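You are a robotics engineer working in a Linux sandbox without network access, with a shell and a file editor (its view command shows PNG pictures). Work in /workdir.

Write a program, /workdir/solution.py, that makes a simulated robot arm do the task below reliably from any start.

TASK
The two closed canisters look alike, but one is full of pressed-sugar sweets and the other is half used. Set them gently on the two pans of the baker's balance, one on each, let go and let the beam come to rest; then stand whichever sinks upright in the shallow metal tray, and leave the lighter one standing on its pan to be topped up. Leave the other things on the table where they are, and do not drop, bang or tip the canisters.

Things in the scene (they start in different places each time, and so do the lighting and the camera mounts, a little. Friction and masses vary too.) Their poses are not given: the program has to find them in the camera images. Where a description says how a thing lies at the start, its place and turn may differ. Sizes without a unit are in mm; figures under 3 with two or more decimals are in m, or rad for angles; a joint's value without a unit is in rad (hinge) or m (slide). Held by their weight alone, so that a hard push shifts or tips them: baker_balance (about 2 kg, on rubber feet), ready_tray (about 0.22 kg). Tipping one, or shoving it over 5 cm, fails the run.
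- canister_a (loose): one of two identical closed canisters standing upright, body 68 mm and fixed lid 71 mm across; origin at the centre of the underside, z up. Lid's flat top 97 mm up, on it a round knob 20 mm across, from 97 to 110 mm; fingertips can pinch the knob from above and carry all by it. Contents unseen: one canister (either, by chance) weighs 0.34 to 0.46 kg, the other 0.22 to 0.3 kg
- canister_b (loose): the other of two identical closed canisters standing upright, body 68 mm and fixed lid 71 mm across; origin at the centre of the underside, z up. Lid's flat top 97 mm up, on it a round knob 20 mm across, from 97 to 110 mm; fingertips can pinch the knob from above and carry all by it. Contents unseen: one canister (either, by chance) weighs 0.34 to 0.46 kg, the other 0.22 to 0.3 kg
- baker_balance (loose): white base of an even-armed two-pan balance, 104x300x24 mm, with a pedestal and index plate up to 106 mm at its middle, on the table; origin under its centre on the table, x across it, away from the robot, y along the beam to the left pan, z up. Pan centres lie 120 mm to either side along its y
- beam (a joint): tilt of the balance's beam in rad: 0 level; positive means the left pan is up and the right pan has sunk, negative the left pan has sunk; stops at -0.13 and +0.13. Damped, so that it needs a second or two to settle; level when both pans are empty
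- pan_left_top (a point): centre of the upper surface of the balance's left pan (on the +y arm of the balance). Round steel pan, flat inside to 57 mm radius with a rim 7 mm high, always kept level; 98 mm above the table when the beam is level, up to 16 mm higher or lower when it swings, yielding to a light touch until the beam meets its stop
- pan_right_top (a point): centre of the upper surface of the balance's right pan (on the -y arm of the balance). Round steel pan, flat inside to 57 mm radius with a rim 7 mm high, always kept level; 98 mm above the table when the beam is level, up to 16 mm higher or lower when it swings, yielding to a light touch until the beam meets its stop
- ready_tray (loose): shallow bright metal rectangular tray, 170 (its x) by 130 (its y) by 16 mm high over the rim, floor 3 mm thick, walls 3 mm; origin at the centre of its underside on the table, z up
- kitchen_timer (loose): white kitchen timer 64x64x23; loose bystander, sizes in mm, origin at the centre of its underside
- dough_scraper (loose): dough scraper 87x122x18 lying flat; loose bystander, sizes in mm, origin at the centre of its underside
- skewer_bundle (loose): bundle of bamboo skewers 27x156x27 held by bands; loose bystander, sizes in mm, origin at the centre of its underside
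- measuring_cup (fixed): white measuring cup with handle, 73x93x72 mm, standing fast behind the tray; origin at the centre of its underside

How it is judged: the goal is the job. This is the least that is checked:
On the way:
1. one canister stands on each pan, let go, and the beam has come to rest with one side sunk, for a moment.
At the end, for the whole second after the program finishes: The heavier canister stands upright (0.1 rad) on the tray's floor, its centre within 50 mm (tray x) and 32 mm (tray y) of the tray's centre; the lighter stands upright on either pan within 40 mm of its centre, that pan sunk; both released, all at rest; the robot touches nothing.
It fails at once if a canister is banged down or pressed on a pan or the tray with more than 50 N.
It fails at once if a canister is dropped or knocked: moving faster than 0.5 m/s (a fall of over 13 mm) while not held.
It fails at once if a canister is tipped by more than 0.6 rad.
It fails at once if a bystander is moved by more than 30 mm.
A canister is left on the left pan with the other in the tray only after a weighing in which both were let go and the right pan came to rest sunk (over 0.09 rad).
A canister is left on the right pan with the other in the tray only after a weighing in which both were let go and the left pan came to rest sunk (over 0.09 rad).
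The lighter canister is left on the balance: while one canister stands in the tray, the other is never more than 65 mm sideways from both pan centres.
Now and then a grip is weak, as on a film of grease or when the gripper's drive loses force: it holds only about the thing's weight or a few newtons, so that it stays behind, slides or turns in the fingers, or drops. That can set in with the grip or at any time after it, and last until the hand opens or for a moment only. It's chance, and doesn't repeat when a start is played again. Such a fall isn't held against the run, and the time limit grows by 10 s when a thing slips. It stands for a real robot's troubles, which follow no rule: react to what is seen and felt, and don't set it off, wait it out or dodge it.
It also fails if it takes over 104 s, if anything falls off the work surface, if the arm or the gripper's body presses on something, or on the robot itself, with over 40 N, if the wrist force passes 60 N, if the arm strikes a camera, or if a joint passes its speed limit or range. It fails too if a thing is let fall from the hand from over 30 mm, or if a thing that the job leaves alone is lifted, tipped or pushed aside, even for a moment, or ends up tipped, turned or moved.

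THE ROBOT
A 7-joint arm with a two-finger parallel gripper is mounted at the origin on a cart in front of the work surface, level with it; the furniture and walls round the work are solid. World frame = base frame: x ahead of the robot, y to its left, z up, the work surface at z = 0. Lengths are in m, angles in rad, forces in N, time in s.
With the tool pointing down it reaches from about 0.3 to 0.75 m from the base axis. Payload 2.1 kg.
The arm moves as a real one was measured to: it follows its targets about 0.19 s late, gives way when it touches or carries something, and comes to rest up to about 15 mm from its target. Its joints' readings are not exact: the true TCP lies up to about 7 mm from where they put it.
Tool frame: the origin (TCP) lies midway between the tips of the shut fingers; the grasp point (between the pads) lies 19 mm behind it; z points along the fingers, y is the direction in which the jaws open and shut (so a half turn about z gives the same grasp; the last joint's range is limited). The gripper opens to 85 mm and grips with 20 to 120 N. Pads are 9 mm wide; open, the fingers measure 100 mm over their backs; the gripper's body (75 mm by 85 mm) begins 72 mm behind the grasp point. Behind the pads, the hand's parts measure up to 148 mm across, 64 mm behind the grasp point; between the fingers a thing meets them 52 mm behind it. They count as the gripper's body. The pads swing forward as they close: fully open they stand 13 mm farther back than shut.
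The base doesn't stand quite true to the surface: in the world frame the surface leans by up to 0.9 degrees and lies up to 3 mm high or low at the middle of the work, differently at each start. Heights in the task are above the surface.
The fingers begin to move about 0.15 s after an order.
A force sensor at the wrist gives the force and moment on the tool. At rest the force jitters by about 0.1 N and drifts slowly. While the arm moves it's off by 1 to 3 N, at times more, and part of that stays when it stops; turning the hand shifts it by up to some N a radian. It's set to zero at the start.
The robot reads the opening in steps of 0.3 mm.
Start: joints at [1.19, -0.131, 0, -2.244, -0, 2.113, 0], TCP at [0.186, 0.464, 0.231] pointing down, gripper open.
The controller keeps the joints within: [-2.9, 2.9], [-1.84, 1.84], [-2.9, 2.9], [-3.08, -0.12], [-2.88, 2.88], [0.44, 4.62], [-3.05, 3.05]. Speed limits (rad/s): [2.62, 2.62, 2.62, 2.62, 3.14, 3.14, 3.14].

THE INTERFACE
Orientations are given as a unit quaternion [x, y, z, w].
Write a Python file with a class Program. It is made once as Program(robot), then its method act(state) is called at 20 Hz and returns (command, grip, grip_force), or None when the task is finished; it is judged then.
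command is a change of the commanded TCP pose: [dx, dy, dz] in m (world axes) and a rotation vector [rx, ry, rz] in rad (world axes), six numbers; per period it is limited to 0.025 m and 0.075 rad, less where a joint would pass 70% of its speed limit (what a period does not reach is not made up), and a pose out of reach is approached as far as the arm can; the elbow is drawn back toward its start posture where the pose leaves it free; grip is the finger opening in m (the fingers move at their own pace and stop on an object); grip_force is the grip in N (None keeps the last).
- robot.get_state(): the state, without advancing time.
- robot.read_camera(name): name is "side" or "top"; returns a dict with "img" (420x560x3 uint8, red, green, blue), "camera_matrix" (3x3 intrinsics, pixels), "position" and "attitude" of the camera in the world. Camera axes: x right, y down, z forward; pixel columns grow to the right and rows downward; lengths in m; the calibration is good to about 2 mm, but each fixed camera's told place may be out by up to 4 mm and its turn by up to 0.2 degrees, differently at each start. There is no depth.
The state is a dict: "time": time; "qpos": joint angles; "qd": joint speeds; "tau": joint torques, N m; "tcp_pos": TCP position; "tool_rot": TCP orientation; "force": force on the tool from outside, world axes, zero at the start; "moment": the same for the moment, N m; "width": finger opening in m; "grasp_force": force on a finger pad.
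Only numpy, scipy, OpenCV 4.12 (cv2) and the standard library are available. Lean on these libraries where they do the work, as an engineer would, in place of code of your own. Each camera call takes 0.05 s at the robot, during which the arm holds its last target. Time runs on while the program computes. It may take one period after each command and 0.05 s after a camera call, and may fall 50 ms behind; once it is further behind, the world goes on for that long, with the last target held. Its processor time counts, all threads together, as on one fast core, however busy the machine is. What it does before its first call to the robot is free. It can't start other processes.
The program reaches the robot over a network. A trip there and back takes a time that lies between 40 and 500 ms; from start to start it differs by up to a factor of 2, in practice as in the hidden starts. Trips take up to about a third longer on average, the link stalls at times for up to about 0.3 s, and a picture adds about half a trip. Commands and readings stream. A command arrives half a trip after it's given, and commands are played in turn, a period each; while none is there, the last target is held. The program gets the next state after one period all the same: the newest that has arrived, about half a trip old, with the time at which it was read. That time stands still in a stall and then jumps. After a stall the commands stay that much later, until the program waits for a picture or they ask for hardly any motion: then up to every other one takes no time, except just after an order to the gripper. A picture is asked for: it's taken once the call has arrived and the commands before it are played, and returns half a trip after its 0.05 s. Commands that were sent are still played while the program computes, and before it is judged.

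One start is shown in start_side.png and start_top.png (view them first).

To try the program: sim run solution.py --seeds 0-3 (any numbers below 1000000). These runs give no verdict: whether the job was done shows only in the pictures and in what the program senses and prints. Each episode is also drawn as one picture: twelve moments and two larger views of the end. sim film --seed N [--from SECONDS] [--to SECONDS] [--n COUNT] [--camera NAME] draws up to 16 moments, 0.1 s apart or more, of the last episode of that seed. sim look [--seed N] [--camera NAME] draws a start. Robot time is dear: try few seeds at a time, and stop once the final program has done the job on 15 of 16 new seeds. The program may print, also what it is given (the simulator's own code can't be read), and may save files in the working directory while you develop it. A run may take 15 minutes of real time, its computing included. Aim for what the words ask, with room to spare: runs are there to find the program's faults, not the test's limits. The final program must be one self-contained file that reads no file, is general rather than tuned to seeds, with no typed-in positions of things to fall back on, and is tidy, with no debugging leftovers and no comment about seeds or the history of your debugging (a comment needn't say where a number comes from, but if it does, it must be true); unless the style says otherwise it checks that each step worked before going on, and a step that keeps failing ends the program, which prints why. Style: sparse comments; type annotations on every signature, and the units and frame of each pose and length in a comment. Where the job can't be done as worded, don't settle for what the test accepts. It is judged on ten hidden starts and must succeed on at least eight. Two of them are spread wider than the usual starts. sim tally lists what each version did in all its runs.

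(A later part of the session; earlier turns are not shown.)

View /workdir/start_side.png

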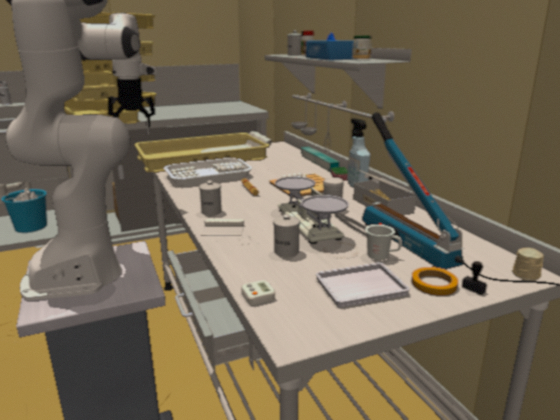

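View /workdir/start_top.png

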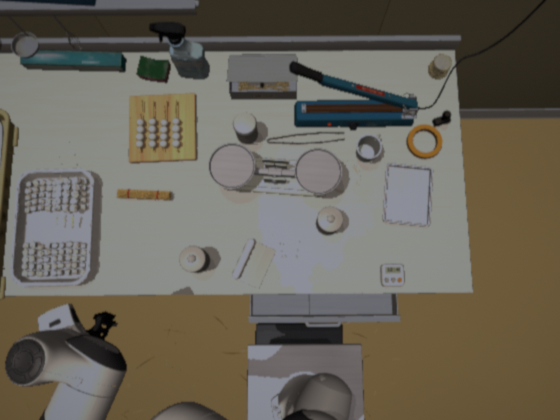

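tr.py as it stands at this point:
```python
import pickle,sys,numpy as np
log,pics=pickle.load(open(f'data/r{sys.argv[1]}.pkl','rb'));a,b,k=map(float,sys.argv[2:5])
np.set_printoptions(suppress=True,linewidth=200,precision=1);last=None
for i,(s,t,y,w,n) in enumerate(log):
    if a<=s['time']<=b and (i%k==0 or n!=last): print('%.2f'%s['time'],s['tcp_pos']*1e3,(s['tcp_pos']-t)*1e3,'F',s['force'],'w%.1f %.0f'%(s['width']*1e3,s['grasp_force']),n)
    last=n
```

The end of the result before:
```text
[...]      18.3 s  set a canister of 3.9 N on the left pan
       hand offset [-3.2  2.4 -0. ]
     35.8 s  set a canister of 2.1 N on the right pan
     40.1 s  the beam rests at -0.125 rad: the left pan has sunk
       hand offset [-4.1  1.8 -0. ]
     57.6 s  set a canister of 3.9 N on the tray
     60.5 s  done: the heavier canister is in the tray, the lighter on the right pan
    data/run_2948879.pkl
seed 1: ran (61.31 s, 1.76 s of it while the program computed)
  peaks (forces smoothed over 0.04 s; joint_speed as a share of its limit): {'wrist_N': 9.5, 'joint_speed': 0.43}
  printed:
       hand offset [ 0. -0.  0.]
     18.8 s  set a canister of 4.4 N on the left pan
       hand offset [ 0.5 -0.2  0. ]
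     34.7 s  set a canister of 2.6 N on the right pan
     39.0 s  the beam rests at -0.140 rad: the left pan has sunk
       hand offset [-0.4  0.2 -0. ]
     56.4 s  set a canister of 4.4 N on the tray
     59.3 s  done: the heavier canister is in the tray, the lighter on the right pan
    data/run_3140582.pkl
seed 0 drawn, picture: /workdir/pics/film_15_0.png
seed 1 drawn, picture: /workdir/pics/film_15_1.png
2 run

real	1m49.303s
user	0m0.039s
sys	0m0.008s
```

View /workdir/pics/film_15_0.png

```bash
cd /workdir; python3 tr.py 0 3 60 8
```

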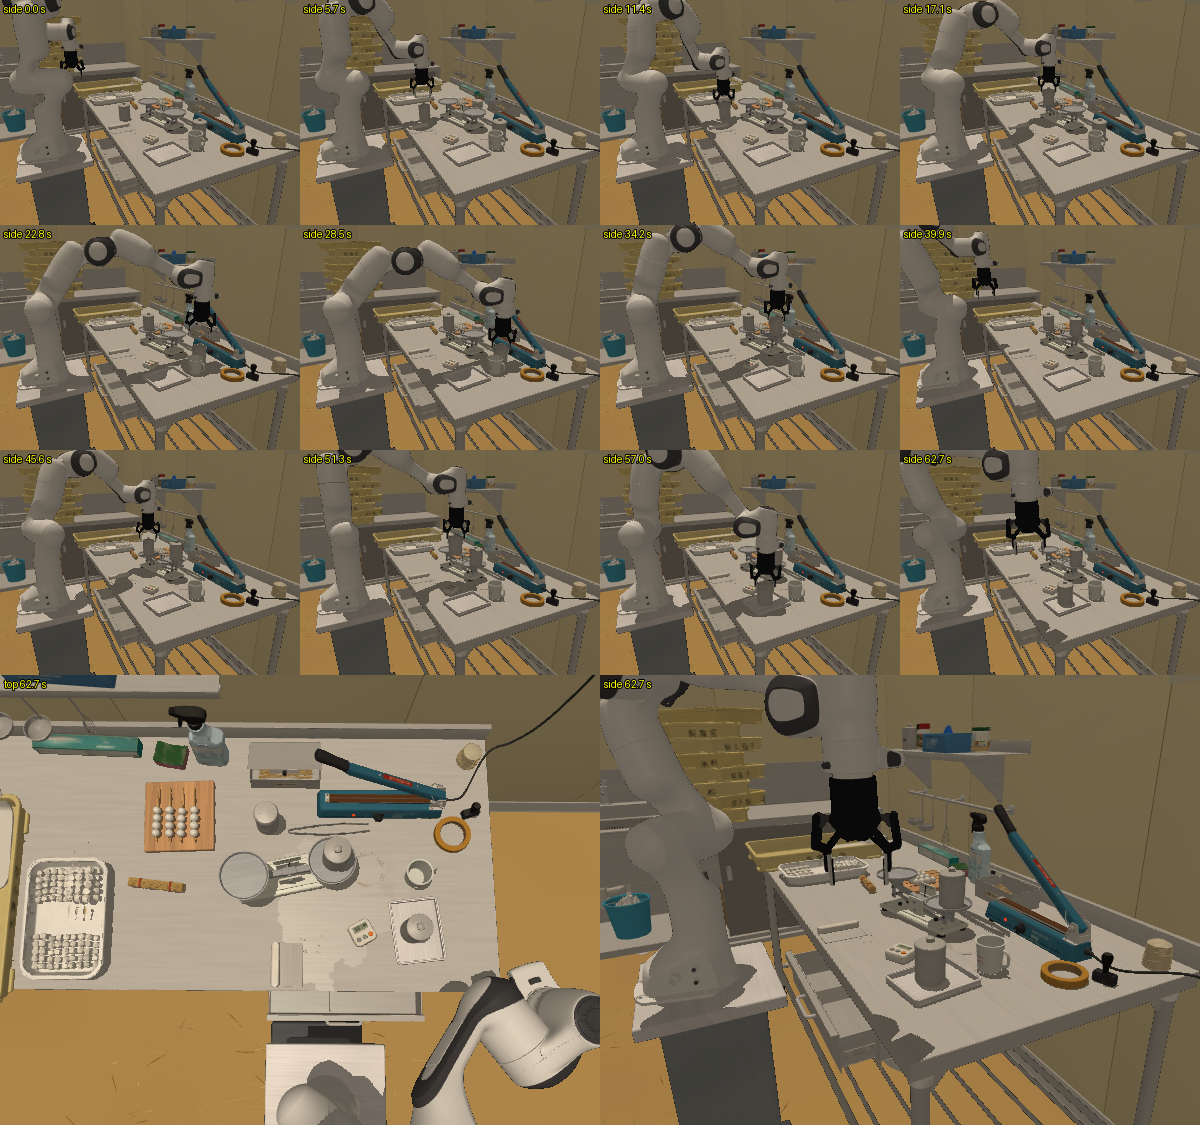

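```text
3.32 [271.4 408.6 233.8] [-96.8  92.4 -18. ] F [ 0.5 -0.8 -0.3] w85.0 0 straddle/travel/move
3.72 [381.1 309.1 247.7] [-55.9  48.5 -12.2] F [-0.  -0.6 -0.1] w85.0 0 straddle/travel/move
3.82 [401.3 289.  252.1] [-36.8  29.2  -6.6] F [ 1.2 -0.5  0.2] w85.0 0 straddle/move
4.12 [435.8 258.7 257.5] [-2.3 -1.1 43.7] F [ 0.6 -0.8  0.8] w85.0 0 straddle/move
4.51 [435.9 258.2 211.8] [-2.2 -1.6 72. ] F [-0.   0.2  0.1] w85.0 0 straddle/move
4.67 [435.6 257.4 175.3] [-2.4 -2.4 40.3] F [-0.2 -0.7 -0.9] w85.0 0 straddle/settle
4.91 [435.  255.8 136. ] [-3. -4.  1.] F [ 0.2 -0.1 -1.3] w85.0 0 straddle/settle
5.31 [436.1 256.  131.4] [-1.9 -3.7 -3.6] F [-0.4 -0.  -0.2] w85.0 0 straddle
5.61 [436.1 256.2 131.3] [-2.1 -3.7 -2.9] F [-0.3  0.1  0.1] w85.0 0 straddle/line_up/move
5.95 [436.4 256.5 131.4] [-6.8 -5.1 25. ] F [-0.1 -0.1  0.1] w85.0 0 straddle/line_up/move
6.16 [438.3 257.7 125.3] [-6.  -4.4 25.3] F [-0.6  0.1  0.8] w85.0 0 straddle/line_up/settle
6.36 [440.2 257.9 107.9] [-4.1 -4.2  7.9] F [-0.2 -0.1 -0.4] w85.0 0 straddle/line_up/settle
6.76 [440.6 257.8  98.1] [-3.7 -4.2 -1.9] F [-0.3  0.1  0.2] w85.0 0 straddle/line_up/settle
6.80 [440.6 257.9  98.1] [-3.7 -4.1 -0.1] F [-0.3  0.2  0.1] w85.0 0 straddle/lower
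7.16 [440.9 258.4  98. ] [-3.4 -3.6 12. ] F [-0.3  0.4  0.4] w85.0 0 straddle/lower
7.56 [442.  258.9  87.2] [-2.2 -3.1 15.2] F [-0.   0.2 -0.1] w85.0 0 straddle/lower
7.95 [442.3 258.8  72.8] [-2.  -3.2 14.8] F [-0.3  0.2  0.1] w85.0 0 straddle/lower
8.21 [442.4 258.8  63.9] [-1.9 -3.2 12.9] F [-0.6  0.3  0.4] w85.0 0 straddle/settle
8.35 [442.4 258.8  59. ] [-1.9 -3.2  8. ] F [-0.6 -0.3  0.5] w85.0 0 straddle/settle
8.76 [442.2 258.8  51.7] [-2.1 -3.2  0.7] F [-0.2  0.3  0. ] w85.0 0 straddle/settle
8.86 [442.2 258.9  51.7] [-2.1 -3.1  0.7] F [-0.3  0.  -0.2] w85.0 0 lift/set_opening
9.16 [442.1 259.1  51.7] [-2.2 -2.9  0.7] F [-0.2  0.2 -0.2] w82.6 0 lift/set_opening/settle
9.55 [442.2 259.7  52.6] [-2.1 -2.3  1.6] F [-0.8 -0.   2. ] w66.3 72 lift/set_opening/settle
9.81 [442.2 259.7  52.5] [-2.1 -2.3  1.1] F [-1.1 -0.5  3.3] w66.3 72 lift/move
9.95 [442.2 259.7  52.5] [-2.1 -2.3 -4.8] F [-1.1 -0.4  4. ] w66.3 72 lift/move
10.36 [442.4 259.7  52.8] [ -1.9  -2.3 -25.7] F [-0.3 -0.3 -3.7] w66.3 71 lift/move
10.46 [442.7 260.1  53.5] [ -1.6  -1.9 -25.5] F [-0.4 -0.  -4.5] w66.3 71 lift/settle
10.75 [444.8 262.3  63.2] [  0.5   0.2 -15.8] F [-0.6  0.  -3.5] w66.3 71 lift/settle
11.11 [444.9 262.4  65.7] [  0.6   0.4 -14.3] F [-0.5  0.2 -4.1] w66.3 71 move_to_height/move
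11.15 [444.9 262.4  65.7] [  0.6   0.4 -17.3] F [-0.3  0.2 -4.2] w66.3 71 move_to_height/move
11.56 [443.8 262.   70.1] [ -0.5   0.  -80.4] F [-0.7 -0.2 -5.1] w66.3 71 move_to_height/move
11.95 [446.4 264.9 139.8] [  2.1   2.9 -78.2] F [ 0.9 -0.3 -4.4] w66.3 71 move_to_height/move
12.10 [446.  265.1 173.8] [  0.4   3.5 -48.2] F [-0.2  0.1 -3.7] w66.3 71 travel/move
12.36 [444.6 264.5 209.5] [-38.7  13.  -12.5] F [-0.2  0.4 -3. ] w66.3 71 travel/move
12.76 [480.8 250.  215.4] [-94.7  23.3  -6.6] F [-1.5  0.3 -3.5] w66.3 71 travel/move
13.01 [542.4 228.2 215.2] [-52.    6.7  -5.4] F [ 0.8 -1.1 -3.7] w66.3 71 set_down/move_to_height/move
13.16 [573.2 218.7 212.5] [-21.2  -2.8   6.5] F [ 1.6 -0.6 -3.5] w66.3 71 set_down/move_to_height/move
13.41 [592.1 216.5 204.3] [-2.4 -5.  14.3] F [ 1.   0.4 -3.5] w66.3 71 set_down/settle
13.56 [589.8 216.3 193.5] [-4.7 -5.3  3.5] F [-0.1 -0.1 -4. ] w66.3 71 set_down/settle
13.96 [588.9 217.5 179.8] [ -5.5  -4.1 -10.2] F [-0.3  0.1 -3.8] w66.3 71 set_down/settle
14.06 [588.9 217.7 179.8] [-5.7 -4.1 -9.8] F [ 0.   0.2 -3.8] w66.3 71 set_down/move
14.36 [589.  217.8 179.7] [-10.3  -7.2  -1.5] F [-0.  -0.  -4.2] w66.3 71 set_down/move
14.51 [589.3 218.5 179.5] [-10.7  -7.    0.6] F [ 0.1  0.2 -3.4] w66.3 71 set_down/lower
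14.76 [590.4 220.5 173.5] [-9.5 -5.   0.1] F [ 0.2  0.1 -4.1] w66.3 71 set_down/lower
15.16 [592.2 221.5 164.7] [-7.8 -4.   0.1] F [-0.1  0.1 -4.1] w66.3 71 set_down/lower
15.56 [593.9 222.3 156.9] [-6.  -3.2  1.1] F [ 0.  -0.4 -3.9] w66.3 71 set_down/lower
15.96 [594.5 222.7 149. ] [-5.4 -2.8  2. ] F [ 0.1  0.1 -3.6] w66.3 72 set_down/lower
16.36 [594.7 222.7 140.5] [-5.3 -2.8  2.3] F [ 0.3 -0.2 -3.4] w66.3 72 set_down/lower
16.66 [595.  223.  135.9] [-5.  -2.5  2.1] F [-0.7 -0.4  0. ] w66.3 72 set_down/move_to_height/move
16.71 [595.1 223.  135.9] [-4.9 -2.5  2.1] F [-0.5 -0.1 -0.1] w66.3 72 set_down/settle
16.76 [595.1 223.  135.9] [-4.9 -2.5  2.1] F [-0.8 -0.2 -0.3] w66.3 72 set_down/settle
17.16 [595.1 223.  135.8] [-4.9 -2.4  2. ] F [-1.4 -0.6  2. ] w66.3 72 set_down/settle
17.36 [595.1 223.1 135.8] [-4.9 -2.4  2. ] F [-1.5 -0.8  2.1] w66.3 72 set_down/set_opening
17.55 [595.1 223.1 135.8] [-4.8 -2.4  2. ] F [-1.2 -0.7  2.1] w66.3 72 set_down/set_opening
17.66 [595.1 223.1 135.8] [-4.8 -2.4  2. ] F [-1.5 -0.7  2.4] w66.3 72 set_down/set_opening/settle
17.96 [596.  224.2 134.5] [-4.  -1.3  0.7] F [ 0.2  0.1 -0.1] w84.7 0 set_down/set_opening/settle
18.31 [596.4 224.3 134.6] [-3.6 -1.1 -0. ] F [ 0.1 -0.2  0.3] w85.0 0 move
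18.36 [596.4 224.3 134.6] [-3.6 -1.2 -2.2] F [0.2 0.1 0.2] w85.0 0 move
18.76 [596.8 224.7 135.1] [ -3.2  -0.8 -35.7] F [-0.   0.  -0.3] w85.0 0 move
18.91 [600.8 226.3 141.8] [  0.8   0.8 -33.5] F [ 0.6 -0.  -0.5] w85.0 0 move_to_height/move
19.15 [603.8 227.7 162.7] [  3.9   2.3 -49.2] F [ 0.2 -0.3  0.7] w85.0 0 move_to_height/move
19.56 [603.4 228.  205.6] [  3.1   3.9 -54.4] F [ 0.5 -0.3 -0.5] w85.0 0 straddle/travel/move
19.96 [603.6 224.4 258.6] [-17.2  91.9  -1.4] F [-0.4  0.9  1.1] w85.0 0 straddle/travel/move
20.35 [629.2 127.6 256.8] [-27.9 157.1  -3.2] F [ 0.3  0.8 -0.1] w85.0 0 straddle/travel/move
20.76 [653.8 -46.6 258.9] [-32.5 112.9  -1.1] F [ 0.2 -0.7 -1.3] w85.0 0 straddle/travel/move
21.01 [ 669.8 -132.8  258.8] [-21.3  47.7   0. ] F [ 0.4 -0.9 -0.1] w85.0 0 straddle/move
21.16 [ 677.9 -167.5  257.3] [-13.1  13.1  14.8] F [ 1.6 -1.6  0.2] w85.0 0 straddle/move
21.55 [ 686.1 -180.6  239.5] [-4.9 -0.1 78.5] F [0.2 0.4 1.2] w85.0 0 straddle/move
21.85 [ 688.6 -178.9  178.5] [-2.4  1.7 43.5] F [ 2.2 -0.4  0.8] w85.0 0 straddle/settle
21.95 [ 688.1 -179.2  156.6] [-2.9  1.3 21.6] F [ 1.2 -0.1 -0.5] w85.0 0 straddle/settle
22.36 [ 688.1 -177.9  129.4] [-2.9  2.6 -5.6] F [1.  0.  0.3] w85.0 0 straddle/settle
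22.51 [ 688.5 -177.4  129.3] [-2.6  3.2 -5.7] F [ 1.1 -0.1  0.3] w85.0 0 straddle
22.82 [ 688.7 -176.9  129. ] [-2.5  3.8 -5.2] F [ 1.3 -0.  -0.2] w85.0 0 straddle/line_up/move
23.02 [ 688.7 -176.9  128.9] [-4.7  6.2  9. ] F [ 1.1 -0.3  0.3] w85.0 0 straddle/line_up/move
23.37 [ 689.6 -178.5  123.7] [-6.9  8.1 23.7] F [1.2 0.1 1.2] w85.0 0 straddle/line_up/settle
23.42 [ 689.9 -179.2  120. ] [-6.7  7.4 20. ] F [0.9 0.  0.7] w85.0 0 straddle/line_up/settle
23.82 [ 690.5 -182.2   96.8] [-6.1  4.5 -3.2] F [ 1.1 -0.3  0.2] w85.0 0 straddle/line_up/settle
24.01 [ 691.  -181.9   96.8] [-6.4  5.  -3.2] F [ 0.8 -0.4  0.3] w85.0 0 straddle/line_up/move
24.17 [ 691.  -181.9   96.8] [-8.8  5.8 -3.2] F [ 1.  -0.2  0.1] w85.0 0 straddle/line_up/settle
24.22 [ 691.  -181.9   96.8] [-8.8  5.7 -3.2] F [ 1.2 -0.2  0.3] w85.0 0 straddle/line_up/settle
24.62 [ 693.  -182.6   99. ] [-6.8  5.  -1. ] F [1.  0.1 0.2] w85.0 0 straddle/line_up/settle
24.82 [ 693.  -182.7   98.9] [-6.8  5.   0.7] F [ 0.8 -0.2  0.1] w85.0 0 straddle/lower
25.02 [ 693.  -182.7   98.9] [-6.8  5.   7.7] F [0.9 0.1 0.3] w85.0 0 straddle/lower
25.42 [ 692.5 -182.7   91.2] [-7.3  5.  13.9] F [ 1.1 -0.   0.2] w85.0 0 straddle/lower
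25.82 [ 693.5 -183.1   76.2] [-6.3  4.6 12.9] F [ 0.7 -0.4  0.2] w85.0 0 straddle/lower
26.22 [ 694.4 -183.4   62.7] [-5.5  4.2 11.7] F [ 0.8 -0.1 -0.1] w85.0 0 straddle/settle
26.62 [ 694.6 -183.6   51. ] [-5.2  4.1  0. ] F [ 0.9 -0.3 -0.1] w85.0 0 straddle/settle
26.82 [ 694.7 -183.6   50.8] [-5.1  4.1 -0.2] F [ 1.2 -0.4  0.2] w85.0 0 lift/set_opening
26.92 [ 694.8 -183.6   50.8] [-5.   4.1 -0.2] F [ 1.1 -0.4  0.1] w85.0 0 lift/set_opening
26.92 [ 694.8 -183.6   50.8] [-5.   4.1 -0.2] F [ 1.1 -0.4  0.1] w85.0 0 lift/set_opening/settle
27.42 [ 695.1 -183.3   50.8] [-4.7  4.4 -0.2] F [ 1.1 -0.1  1. ] w72.1 0 lift/set_opening/settle
27.77 [ 695.8 -183.6   51.8] [-4.   4.1  0.3] F [0.9 0.1 2.1] w66.6 69 lift/move
27.82 [ 695.8 -183.6   51.8] [-4.   4.1 -1. ] F [ 0.9 -0.1  2.1] w66.6 69 lift/move
28.22 [ 695.8 -183.6   51.8] [ -4.    4.1 -23.4] F [0.7 0.  2.3] w66.6 69 lift/move
28.42 [ 696.  -183.6   52. ] [ -3.8   4.  -27. ] F [ 0.6  0.  -1.7] w66.6 68 lift/settle
28.62 [ 698.2 -184.2   55. ] [ -1.6   3.4 -24. ] F [ 1.1 -0.1 -2.9] w66.6 68 lift/settle
29.02 [ 702.9 -185.3   67.1] [  3.1   2.4 -11.9] F [ 1.3 -0.2 -1.9] w66.6 68 lift/settle
29.11 [ 702.7 -185.3   67. ] [  2.9   2.4 -13. ] F [ 0.9 -0.5 -2.1] w66.6 68 move_to_height/move
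29.42 [ 702.7 -185.3   67.1] [  2.8   2.4 -52.2] F [ 1.2 -0.4 -2.3] w66.6 68 move_to_height/move
29.82 [ 703.8 -185.2  108.5] [  4.    2.5 -91.2] F [ 1.1  0.7 -2.9] w66.6 68 move_to_height/move
30.12 [ 703.3 -184.6  177.8] [  3.9   1.8 -44.2] F [ 0.9 -0.5 -0.9] w66.6 68 travel/move
30.15 [ 703.1 -184.5  184.3] [  6.8  -7.9 -37.7] F [ 0.4 -0.5 -1.2] w66.6 68 travel/move
30.61 [ 702.1 -183.3  214. ] [ 34.9 -97.7  -8. ] F [ 1.  -1.1 -2.1] w66.6 68 travel/move
31.02 [ 687.9 -116.2  209.6] [ 41.  -93.8 -12.4] F [ 0.8 -0.4 -2.5] w66.6 68 travel/move
31.06 [ 685.1 -104.1  210.2] [ 38.2 -81.7 -10.6] F [ 0.9 -0.4 -2.4] w66.6 68 set_down/move_to_height/move
31.37 [659.3 -27.8 214.3] [12.4 -5.3  8.7] F [-0.1  1.3 -2.3] w66.6 68 set_down/settle
31.42 [655.7 -21.2 214.5] [8.8 1.3 8.9] F [ 0.1  1.1 -2.2] w66.6 68 set_down/settle
31.81 [645.4 -16.5 200.4] [-1.5  5.9 -5.2] F [ 0.5  0.1 -2.5] w66.6 68 set_down/settle
32.12 [644.4 -17.6 197.2] [-2.6  5.1 -7.9] F [ 0.6  0.1 -2.2] w66.6 68 set_down/move
32.22 [644.5 -17.9 197.3] [-3.2  6.2 -5.1] F [ 0.8 -0.  -2.3] w66.6 68 set_down/move
32.52 [644.5 -18.8 197.2] [-4.9  8.6  2.8] F [ 0.6  0.1 -2.4] w66.6 68 set_down/lower
32.62 [644.6 -19.3 197.2] [-4.8  8.   4.9] F [ 0.7 -0.2 -2.1] w66.6 68 set_down/lower
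33.02 [643.9 -24.5 190.7] [-5.4  2.9  7.3] F [ 0.4 -0.2 -2.3] w66.6 68 set_down/lower
33.41 [644.  -24.4 182.1] [-5.4  3.   7.4] F [ 0.9 -0.1 -2.4] w66.6 68 set_down/lower
33.82 [644.  -24.7 173.2] [-5.4  2.7  7.3] F [ 1.1 -0.2 -2. ] w66.6 68 set_down/lower
34.17 [644.1 -24.8 166.7] [-5.3  2.5  7. ] F [-0.6 -0.1  1.4] w66.6 69 set_down/move_to_height/move
34.22 [644.3 -24.8 166.7] [-5.   2.5  7.1] F [-0.6 -0.   1.4] w66.6 69 set_down/settle
34.62 [644.7 -25.1 164.2] [-4.7  2.3  4.5] F [-0.2  0.   1.7] w66.6 69 set_down/settle
34.86 [644.7 -25.1 163.3] [-4.7  2.2  3.6] F [-0.1  0.2  1.9] w66.6 69 set_down/set_opening
35.02 [644.7 -25.1 163.3] [-4.7  2.2  3.6] F [-0.1 -0.1  1.6] w66.6 69 set_down/set_opening
35.17 [644.7 -25.1 163.3] [-4.7  2.2  3.6] F [-0.3  0.2  1.6] w66.6 69 set_down/set_opening/settle
35.41 [644.7 -25.3 162.3] [-4.7  2.1  2.6] F [ 0.5 -0.   0.5] w79.4 0 set_down/set_opening/settle
35.77 [645.  -25.6 160.4] [-4.3  1.8 -0.1] F [ 0.6 -0.3  0.3] w85.0 0 move
35.81 [645.  -25.6 160.4] [-4.3  1.8 -2.3] F [ 0.8 -0.   0.2] w85.0 0 move
36.22 [645.7 -25.6 161.1] [ -3.6   1.8 -35.6] F [ 0.2 -0.3 -0.3] w85.0 0 move
36.37 [650.6 -25.8 168.4] [  1.3   1.6 -32.7] F [ 0.6 -0.5 -0.4] w85.0 0 move_to_height/move
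36.62 [653.5 -26.  189.6] [  4.1   1.4 -44.3] F [0.5 0.3 0.7] w85.0 0 move_to_height/move
36.92 [652.8 -26.2 213.3] [  4.3   0.4 -46.8] F [ 1.1  0.2 -0.7] w85.0 0 survey/travel/move
37.01 [653.1 -26.3 227.2] [ 10.8  -5.8 -33.2] F [ 1.6 -0.1  0.1] w85.0 0 survey/travel/move
37.41 [647.8 -18.8 257.2] [ 79.5 -70.   -6.9] F [ 1.8 -0.9  0.5] w85.0 0 survey/travel/move
37.82 [574.6  62.6 260.9] [ 124.9 -103.7   -9.1] F [ 0.9 -0.4 -0. ] w85.0 0 survey/travel/move
38.22 [447.  186.2 271.9] [116.  -95.3  -4. ] F [ 0.3 -0.4  0.7] w85.0 0 survey/travel/move
38.62 [324.4 295.6 276.5] [ 67.3 -57.6  -3.2] F [-0.5  0.4 -0.2] w85.0 0 survey/travel/move
38.82 [281.1 333.7 277.9] [ 31.1 -26.3  -2.1] F [-0.1  1.6  0.4] w85.0 0 survey
39.02 [255.5 353.7 277.4] [ 5.5 -6.3 -2.6] F [-0.   0.5 -0.1] w85.0 0 
40.10 [249.5 358.3 279.8] [-1.8 -1.2 -0.1] F [ 0.3 -0.1 -0. ] w85.0 0 straddle/travel/move
40.75 [252.7 355.5 280. ] [-85.4  30.    5.2] F [-0.4  0.2  0.2] w85.0 0 straddle/travel/move
41.15 [340.5 315.2 275.8] [-143.9   47.     9.6] F [-0.9  0.4  0.6] w85.0 0 straddle/travel/move
41.54 [482.9 259.1 266.6] [-101.6   30.1    6.3] F [ 0.6 -1.   0.8] w85.0 0 straddle/travel/move
41.70 [535.  241.3 261.3] [-54.8  14.4   2.5] F [ 1.6 -0.9 -0. ] w85.0 0 straddle/move
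41.94 [582.  225.7 254. ] [-7.8 -1.2 21.2] F [ 1.5 -1.1  0. ] w85.0 0 straddle/move
42.20 [587.9 225.6 243.6] [-1.9 -1.3 25.6] F [0.6 0.6 0.5] w85.0 0 straddle/settle
42.35 [586.7 225.1 230.5] [-3.1 -1.8 12.5] F [ 0.6 -0.2 -0.2] w85.0 0 straddle/settle
42.75 [586.6 225.9 215.6] [-3.2 -1.  -2.4] F [-0.   0.1  0.1] w85.0 0 straddle/settle
42.84 [586.6 226.1 215.7] [-3.2 -0.8 -2.4] F [0.3 0.1 0.4] w85.0 0 straddle
43.14 [586.4 226.7 215.7] [-3.5 -0.2 -1.5] F [0.3 0.3 0.1] w85.0 0 straddle/line_up/move
43.39 [586.4 226.7 215.7] [-7.6  0.8 17.5] F [ 0.2 -0.2 -0.1] w85.0 0 straddle/line_up/move
43.69 [588.6 226.2 207.2] [-8.6  0.9 24.1] F [ 0.3 -0.1  0.8] w85.0 0 straddle/line_up/settle
43.79 [590.1 225.5 198. ] [-7.1  0.2 15. ] F [ 0.2 -0.1  0.6] w85.0 0 straddle/line_up/settle
44.18 [593.1 224.8 180.4] [-4.1 -0.5 -2.6] F [ 0.3  0.  -0.3] w85.0 0 straddle/line_up/settle
44.34 [593.1 225.1 180.5] [-4.1 -0.2 -0.8] F [ 0.   0.1 -0.1] w85.0 0 straddle/lower
44.59 [593.1 225.3 180.5] [-4.1 -0.   7.9] F [0.4 0.  0.2] w85.0 0 straddle/lower
44.99 [593.3 225.4 176.8] [-4.   0.1 18.2] F [ 0.3 -0.1  0.2] w85.0 0 straddle/lower
45.38 [593.1 225.4 161.7] [-4.1  0.1 17.2] F [ 0.3 -0.1  0. ] w85.0 0 straddle/lower
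45.73 [593.2 225.5 149.7] [-4.1  0.2 15.7] F [0.1 0.2 0.3] w85.0 0 straddle/settle
45.79 [593.2 225.5 147.7] [-4.1  0.2 13.7] F [ 0.1 -0.   0.3] w85.0 0 straddle/settle
46.19 [593.1 225.5 134.9] [-4.2  0.2  0.9] F [ 0.1 -0.2 -0.2] w85.0 0 straddle/settle
46.39 [593.2 225.6 134.2] [-4.   0.3  0.1] F [0.  0.  0.1] w85.0 0 lift/set_opening
46.59 [593.2 225.6 134.2] [-4.   0.3  0.2] F [0.1 0.2 0.1] w85.0 0 lift/set_opening
46.69 [593.2 225.7 134.2] [-4.   0.4  0.2] F [0.2 0.1 0.1] w82.6 0 lift/set_opening/settle
46.98 [594.7 226.1 135.5] [-2.6  0.8  1.4] F [-0.2  0.4  1.9] w66.3 68 lift/set_opening/settle
47.29 [594.7 226.1 135.5] [-2.6  0.8  1.2] F [-0.1 -0.1  2. ] w66.3 67 lift/move
47.38 [594.7 226.1 135.5] [-2.6  0.8 -0.7] F [-0.2  0.1  1.9] w66.3 67 lift/move
47.79 [594.7 226.1 135.6] [ -2.5   0.8 -20.8] F [-0.3 -0.1  0.5] w66.3 67 lift/move
48.18 [597.1 227.6 143.5] [ -0.1   2.3 -38.2] F [ 0.2 -0.3 -3.1] w66.3 67 lift/move
48.59 [598.3 227.9 169.8] [  1.1   2.6 -22.2] F [ 0.1 -0.3 -3.3] w66.3 67 lift/settle
48.99 [598.  228.4 176.5] [  0.7   3.1 -15.5] F [ 0.2  0.1 -3.9] w66.3 67 lift/settle
49.19 [597.9 228.3 176.5] [  0.6   3.  -16.8] F [ 0.1  0.3 -4. ] w66.3 67 move_to_height/move
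49.38 [597.9 228.3 176.5] [  0.6   3.  -36. ] F [ 0.2  0.3 -3.7] w66.3 67 move_to_height/move
49.59 [597.8 228.3 179.3] [  0.7   3.6 -42.7] F [ 0.2  0.7 -4.5] w66.3 67 travel/move
49.79 [598.7 228.9 196.6] [  5.3  16.7 -25.4] F [ 0.2  0.4 -3.7] w66.3 67 travel/move
50.18 [597.9 215.5 209.1] [ 24.   69.2 -12.9] F [ 0.6  1.1 -3.8] w66.3 67 travel/move
50.58 [578.  142.3 208.8] [ 33.8  96.5 -13.2] F [ 0.7  0.4 -3.8] w66.3 67 travel/move
50.99 [546.5  39.3 211.4] [ 35.4 105.5 -10.6] F [ 0.2 -2.  -4.3] w66.3 67 travel/move
51.39 [520.7 -37.5 210.4] [ 39.3 129.2 -11.6] F [ 0.8  0.4 -3.8] w66.3 67 travel/move
51.79 [ 485.8 -148.   211.7] [ 23.8  84.5 -10.3] F [ 0.3 -0.9 -4. ] w66.3 67 travel/move
52.09 [ 465.5 -204.2  211.8] [ 7.5 41.5 -9.4] F [-0.1 -0.2 -3.9] w66.3 67 set_down/move_to_height/move
52.18 [ 460.2 -216.6  211.9] [ 2.2 29.  -3.7] F [ 0.6 -0.2 -4.1] w66.3 67 set_down/move_to_height/move
52.59 [ 449.9 -240.1  211.7] [-8.1  5.6 53.2] F [ 0.3 -0.3 -3.3] w66.3 67 set_down/move_to_height/move
52.99 [ 451.8 -241.7  169.3] [-6.3  4.  67.9] F [ 0.3 -0.1 -3.3] w66.3 67 set_down/move_to_height/move
53.19 [ 450.6 -241.9  133. ] [-7.5  3.7 38. ] F [ 0.7 -0.1 -3.9] w66.3 67 set_down/settle
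53.38 [ 449.9 -241.9  103.9] [-8.1  3.8  8.9] F [ 0.1  0.4 -4.7] w66.3 67 set_down/settle
53.79 [ 450.5 -242.3   85.5] [-7.6  3.3 -9.5] F [ 0.5  0.1 -3.8] w66.3 67 set_down/settle
53.84 [ 450.6 -242.3   85.5] [-7.7  3.4 -9.1] F [ 0.5 -0.  -3.8] w66.3 67 set_down/move
54.19 [ 450.9 -241.9   85.3] [-14.3   6.9  -0.1] F [ 0.2 -0.1 -3.9] w66.3 67 set_down/move
54.29 [ 451.1 -241.8   85.2] [-14.4   7.2   1.3] F [ 0.4 -0.1 -3.8] w66.3 67 set_down/lower
54.59 [ 453.1 -242.2   82.4] [-12.4   6.8   5.1] F [ 0.2 -0.  -3.7] w66.3 67 set_down/lower
54.99 [ 454.5 -242.8   72.7] [-11.    6.2   4.2] F [ 0.2  0.1 -3.9] w66.3 67 set_down/lower
55.39 [ 455.1 -243.    64.4] [-10.4   6.    4.7] F [ 0.4  0.1 -3.4] w66.3 67 set_down/lower
55.79 [ 455.7 -243.1   55.7] [-9.8  5.9  4.8] F [ 0.4 -0.2 -4. ] w66.3 67 set_down/lower
55.98 [ 455.9 -243.1   51.7] [-9.6  5.8  4.1] F [-3.2  4.  12.6] w66.3 70 set_down/move_to_height/move
56.04 [ 456.5 -243.1   51.8] [-9.   5.9  4.2] F [ 0.   0.5 -0.7] w66.3 67 set_down/settle
56.18 [ 456.9 -243.3   51.7] [-8.6  5.7  4.1] F [-0.8  0.6  0.5] w66.3 68 set_down/settle
56.59 [ 457.6 -243.5   51.6] [-7.9  5.4  4. ] F [-0.8  0.7  2.9] w66.3 68 set_down/settle
56.69 [ 457.6 -243.6   51.6] [-7.9  5.4  4. ] F [-1.2  0.6  3.1] w66.3 68 set_down/set_opening
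56.99 [ 457.7 -243.6   51.6] [-7.8  5.4  4. ] F [-1.5  0.8  4.4] w66.3 68 set_down/set_opening/settle
57.39 [ 459.  -243.4   49.1] [-6.6  5.6  1.5] F [ 0.3 -0.1  0.1] w84.4 0 set_down/set_opening/settle
57.64 [ 459.1 -243.4   48.2] [-6.4  5.5 -0.2] F [0.8 0.  0.4] w85.0 0 move
57.79 [ 459.2 -243.4   48.1] [-6.3  5.5 -9.8] F [ 0.5 -0.3  0.4] w85.0 0 move
58.19 [ 461.  -244.1   49.3] [ -4.5   4.9 -38.3] F [0.1 0.1 0.2] w85.0 0 move
58.24 [ 462.4 -244.8   50.6] [ -3.1   4.2 -38.4] F [ 0.3 -0.1 -0.1] w85.0 0 move_to_height/move
58.59 [ 467.3 -246.4   73.7] [  1.8   2.5 -79.9] F [-0.6  0.3 -0.1] w85.0 0 move_to_height/move
58.98 [ 470.3 -246.7  117.5] [   4.8    2.3 -131. ] F [ 0.5  0.2 -0.4] w85.0 0 move_to_height/move
59.19 [ 472.5 -246.8  174.6] [  8.3   2.8 -85.6] F [0.8 0.2 0.6] w85.0 0 survey/travel/move
59.38 [ 471.5 -246.   226.8] [ 34.3  17.6 -35.8] F [0.7 0.3 1.8] w85.0 0 survey/travel/move
59.78 [ 461.1 -252.3  258. ] [132.4  67.1 -14.7] F [1.2 0.9 0.3] w85.0 0 survey/travel/move
```

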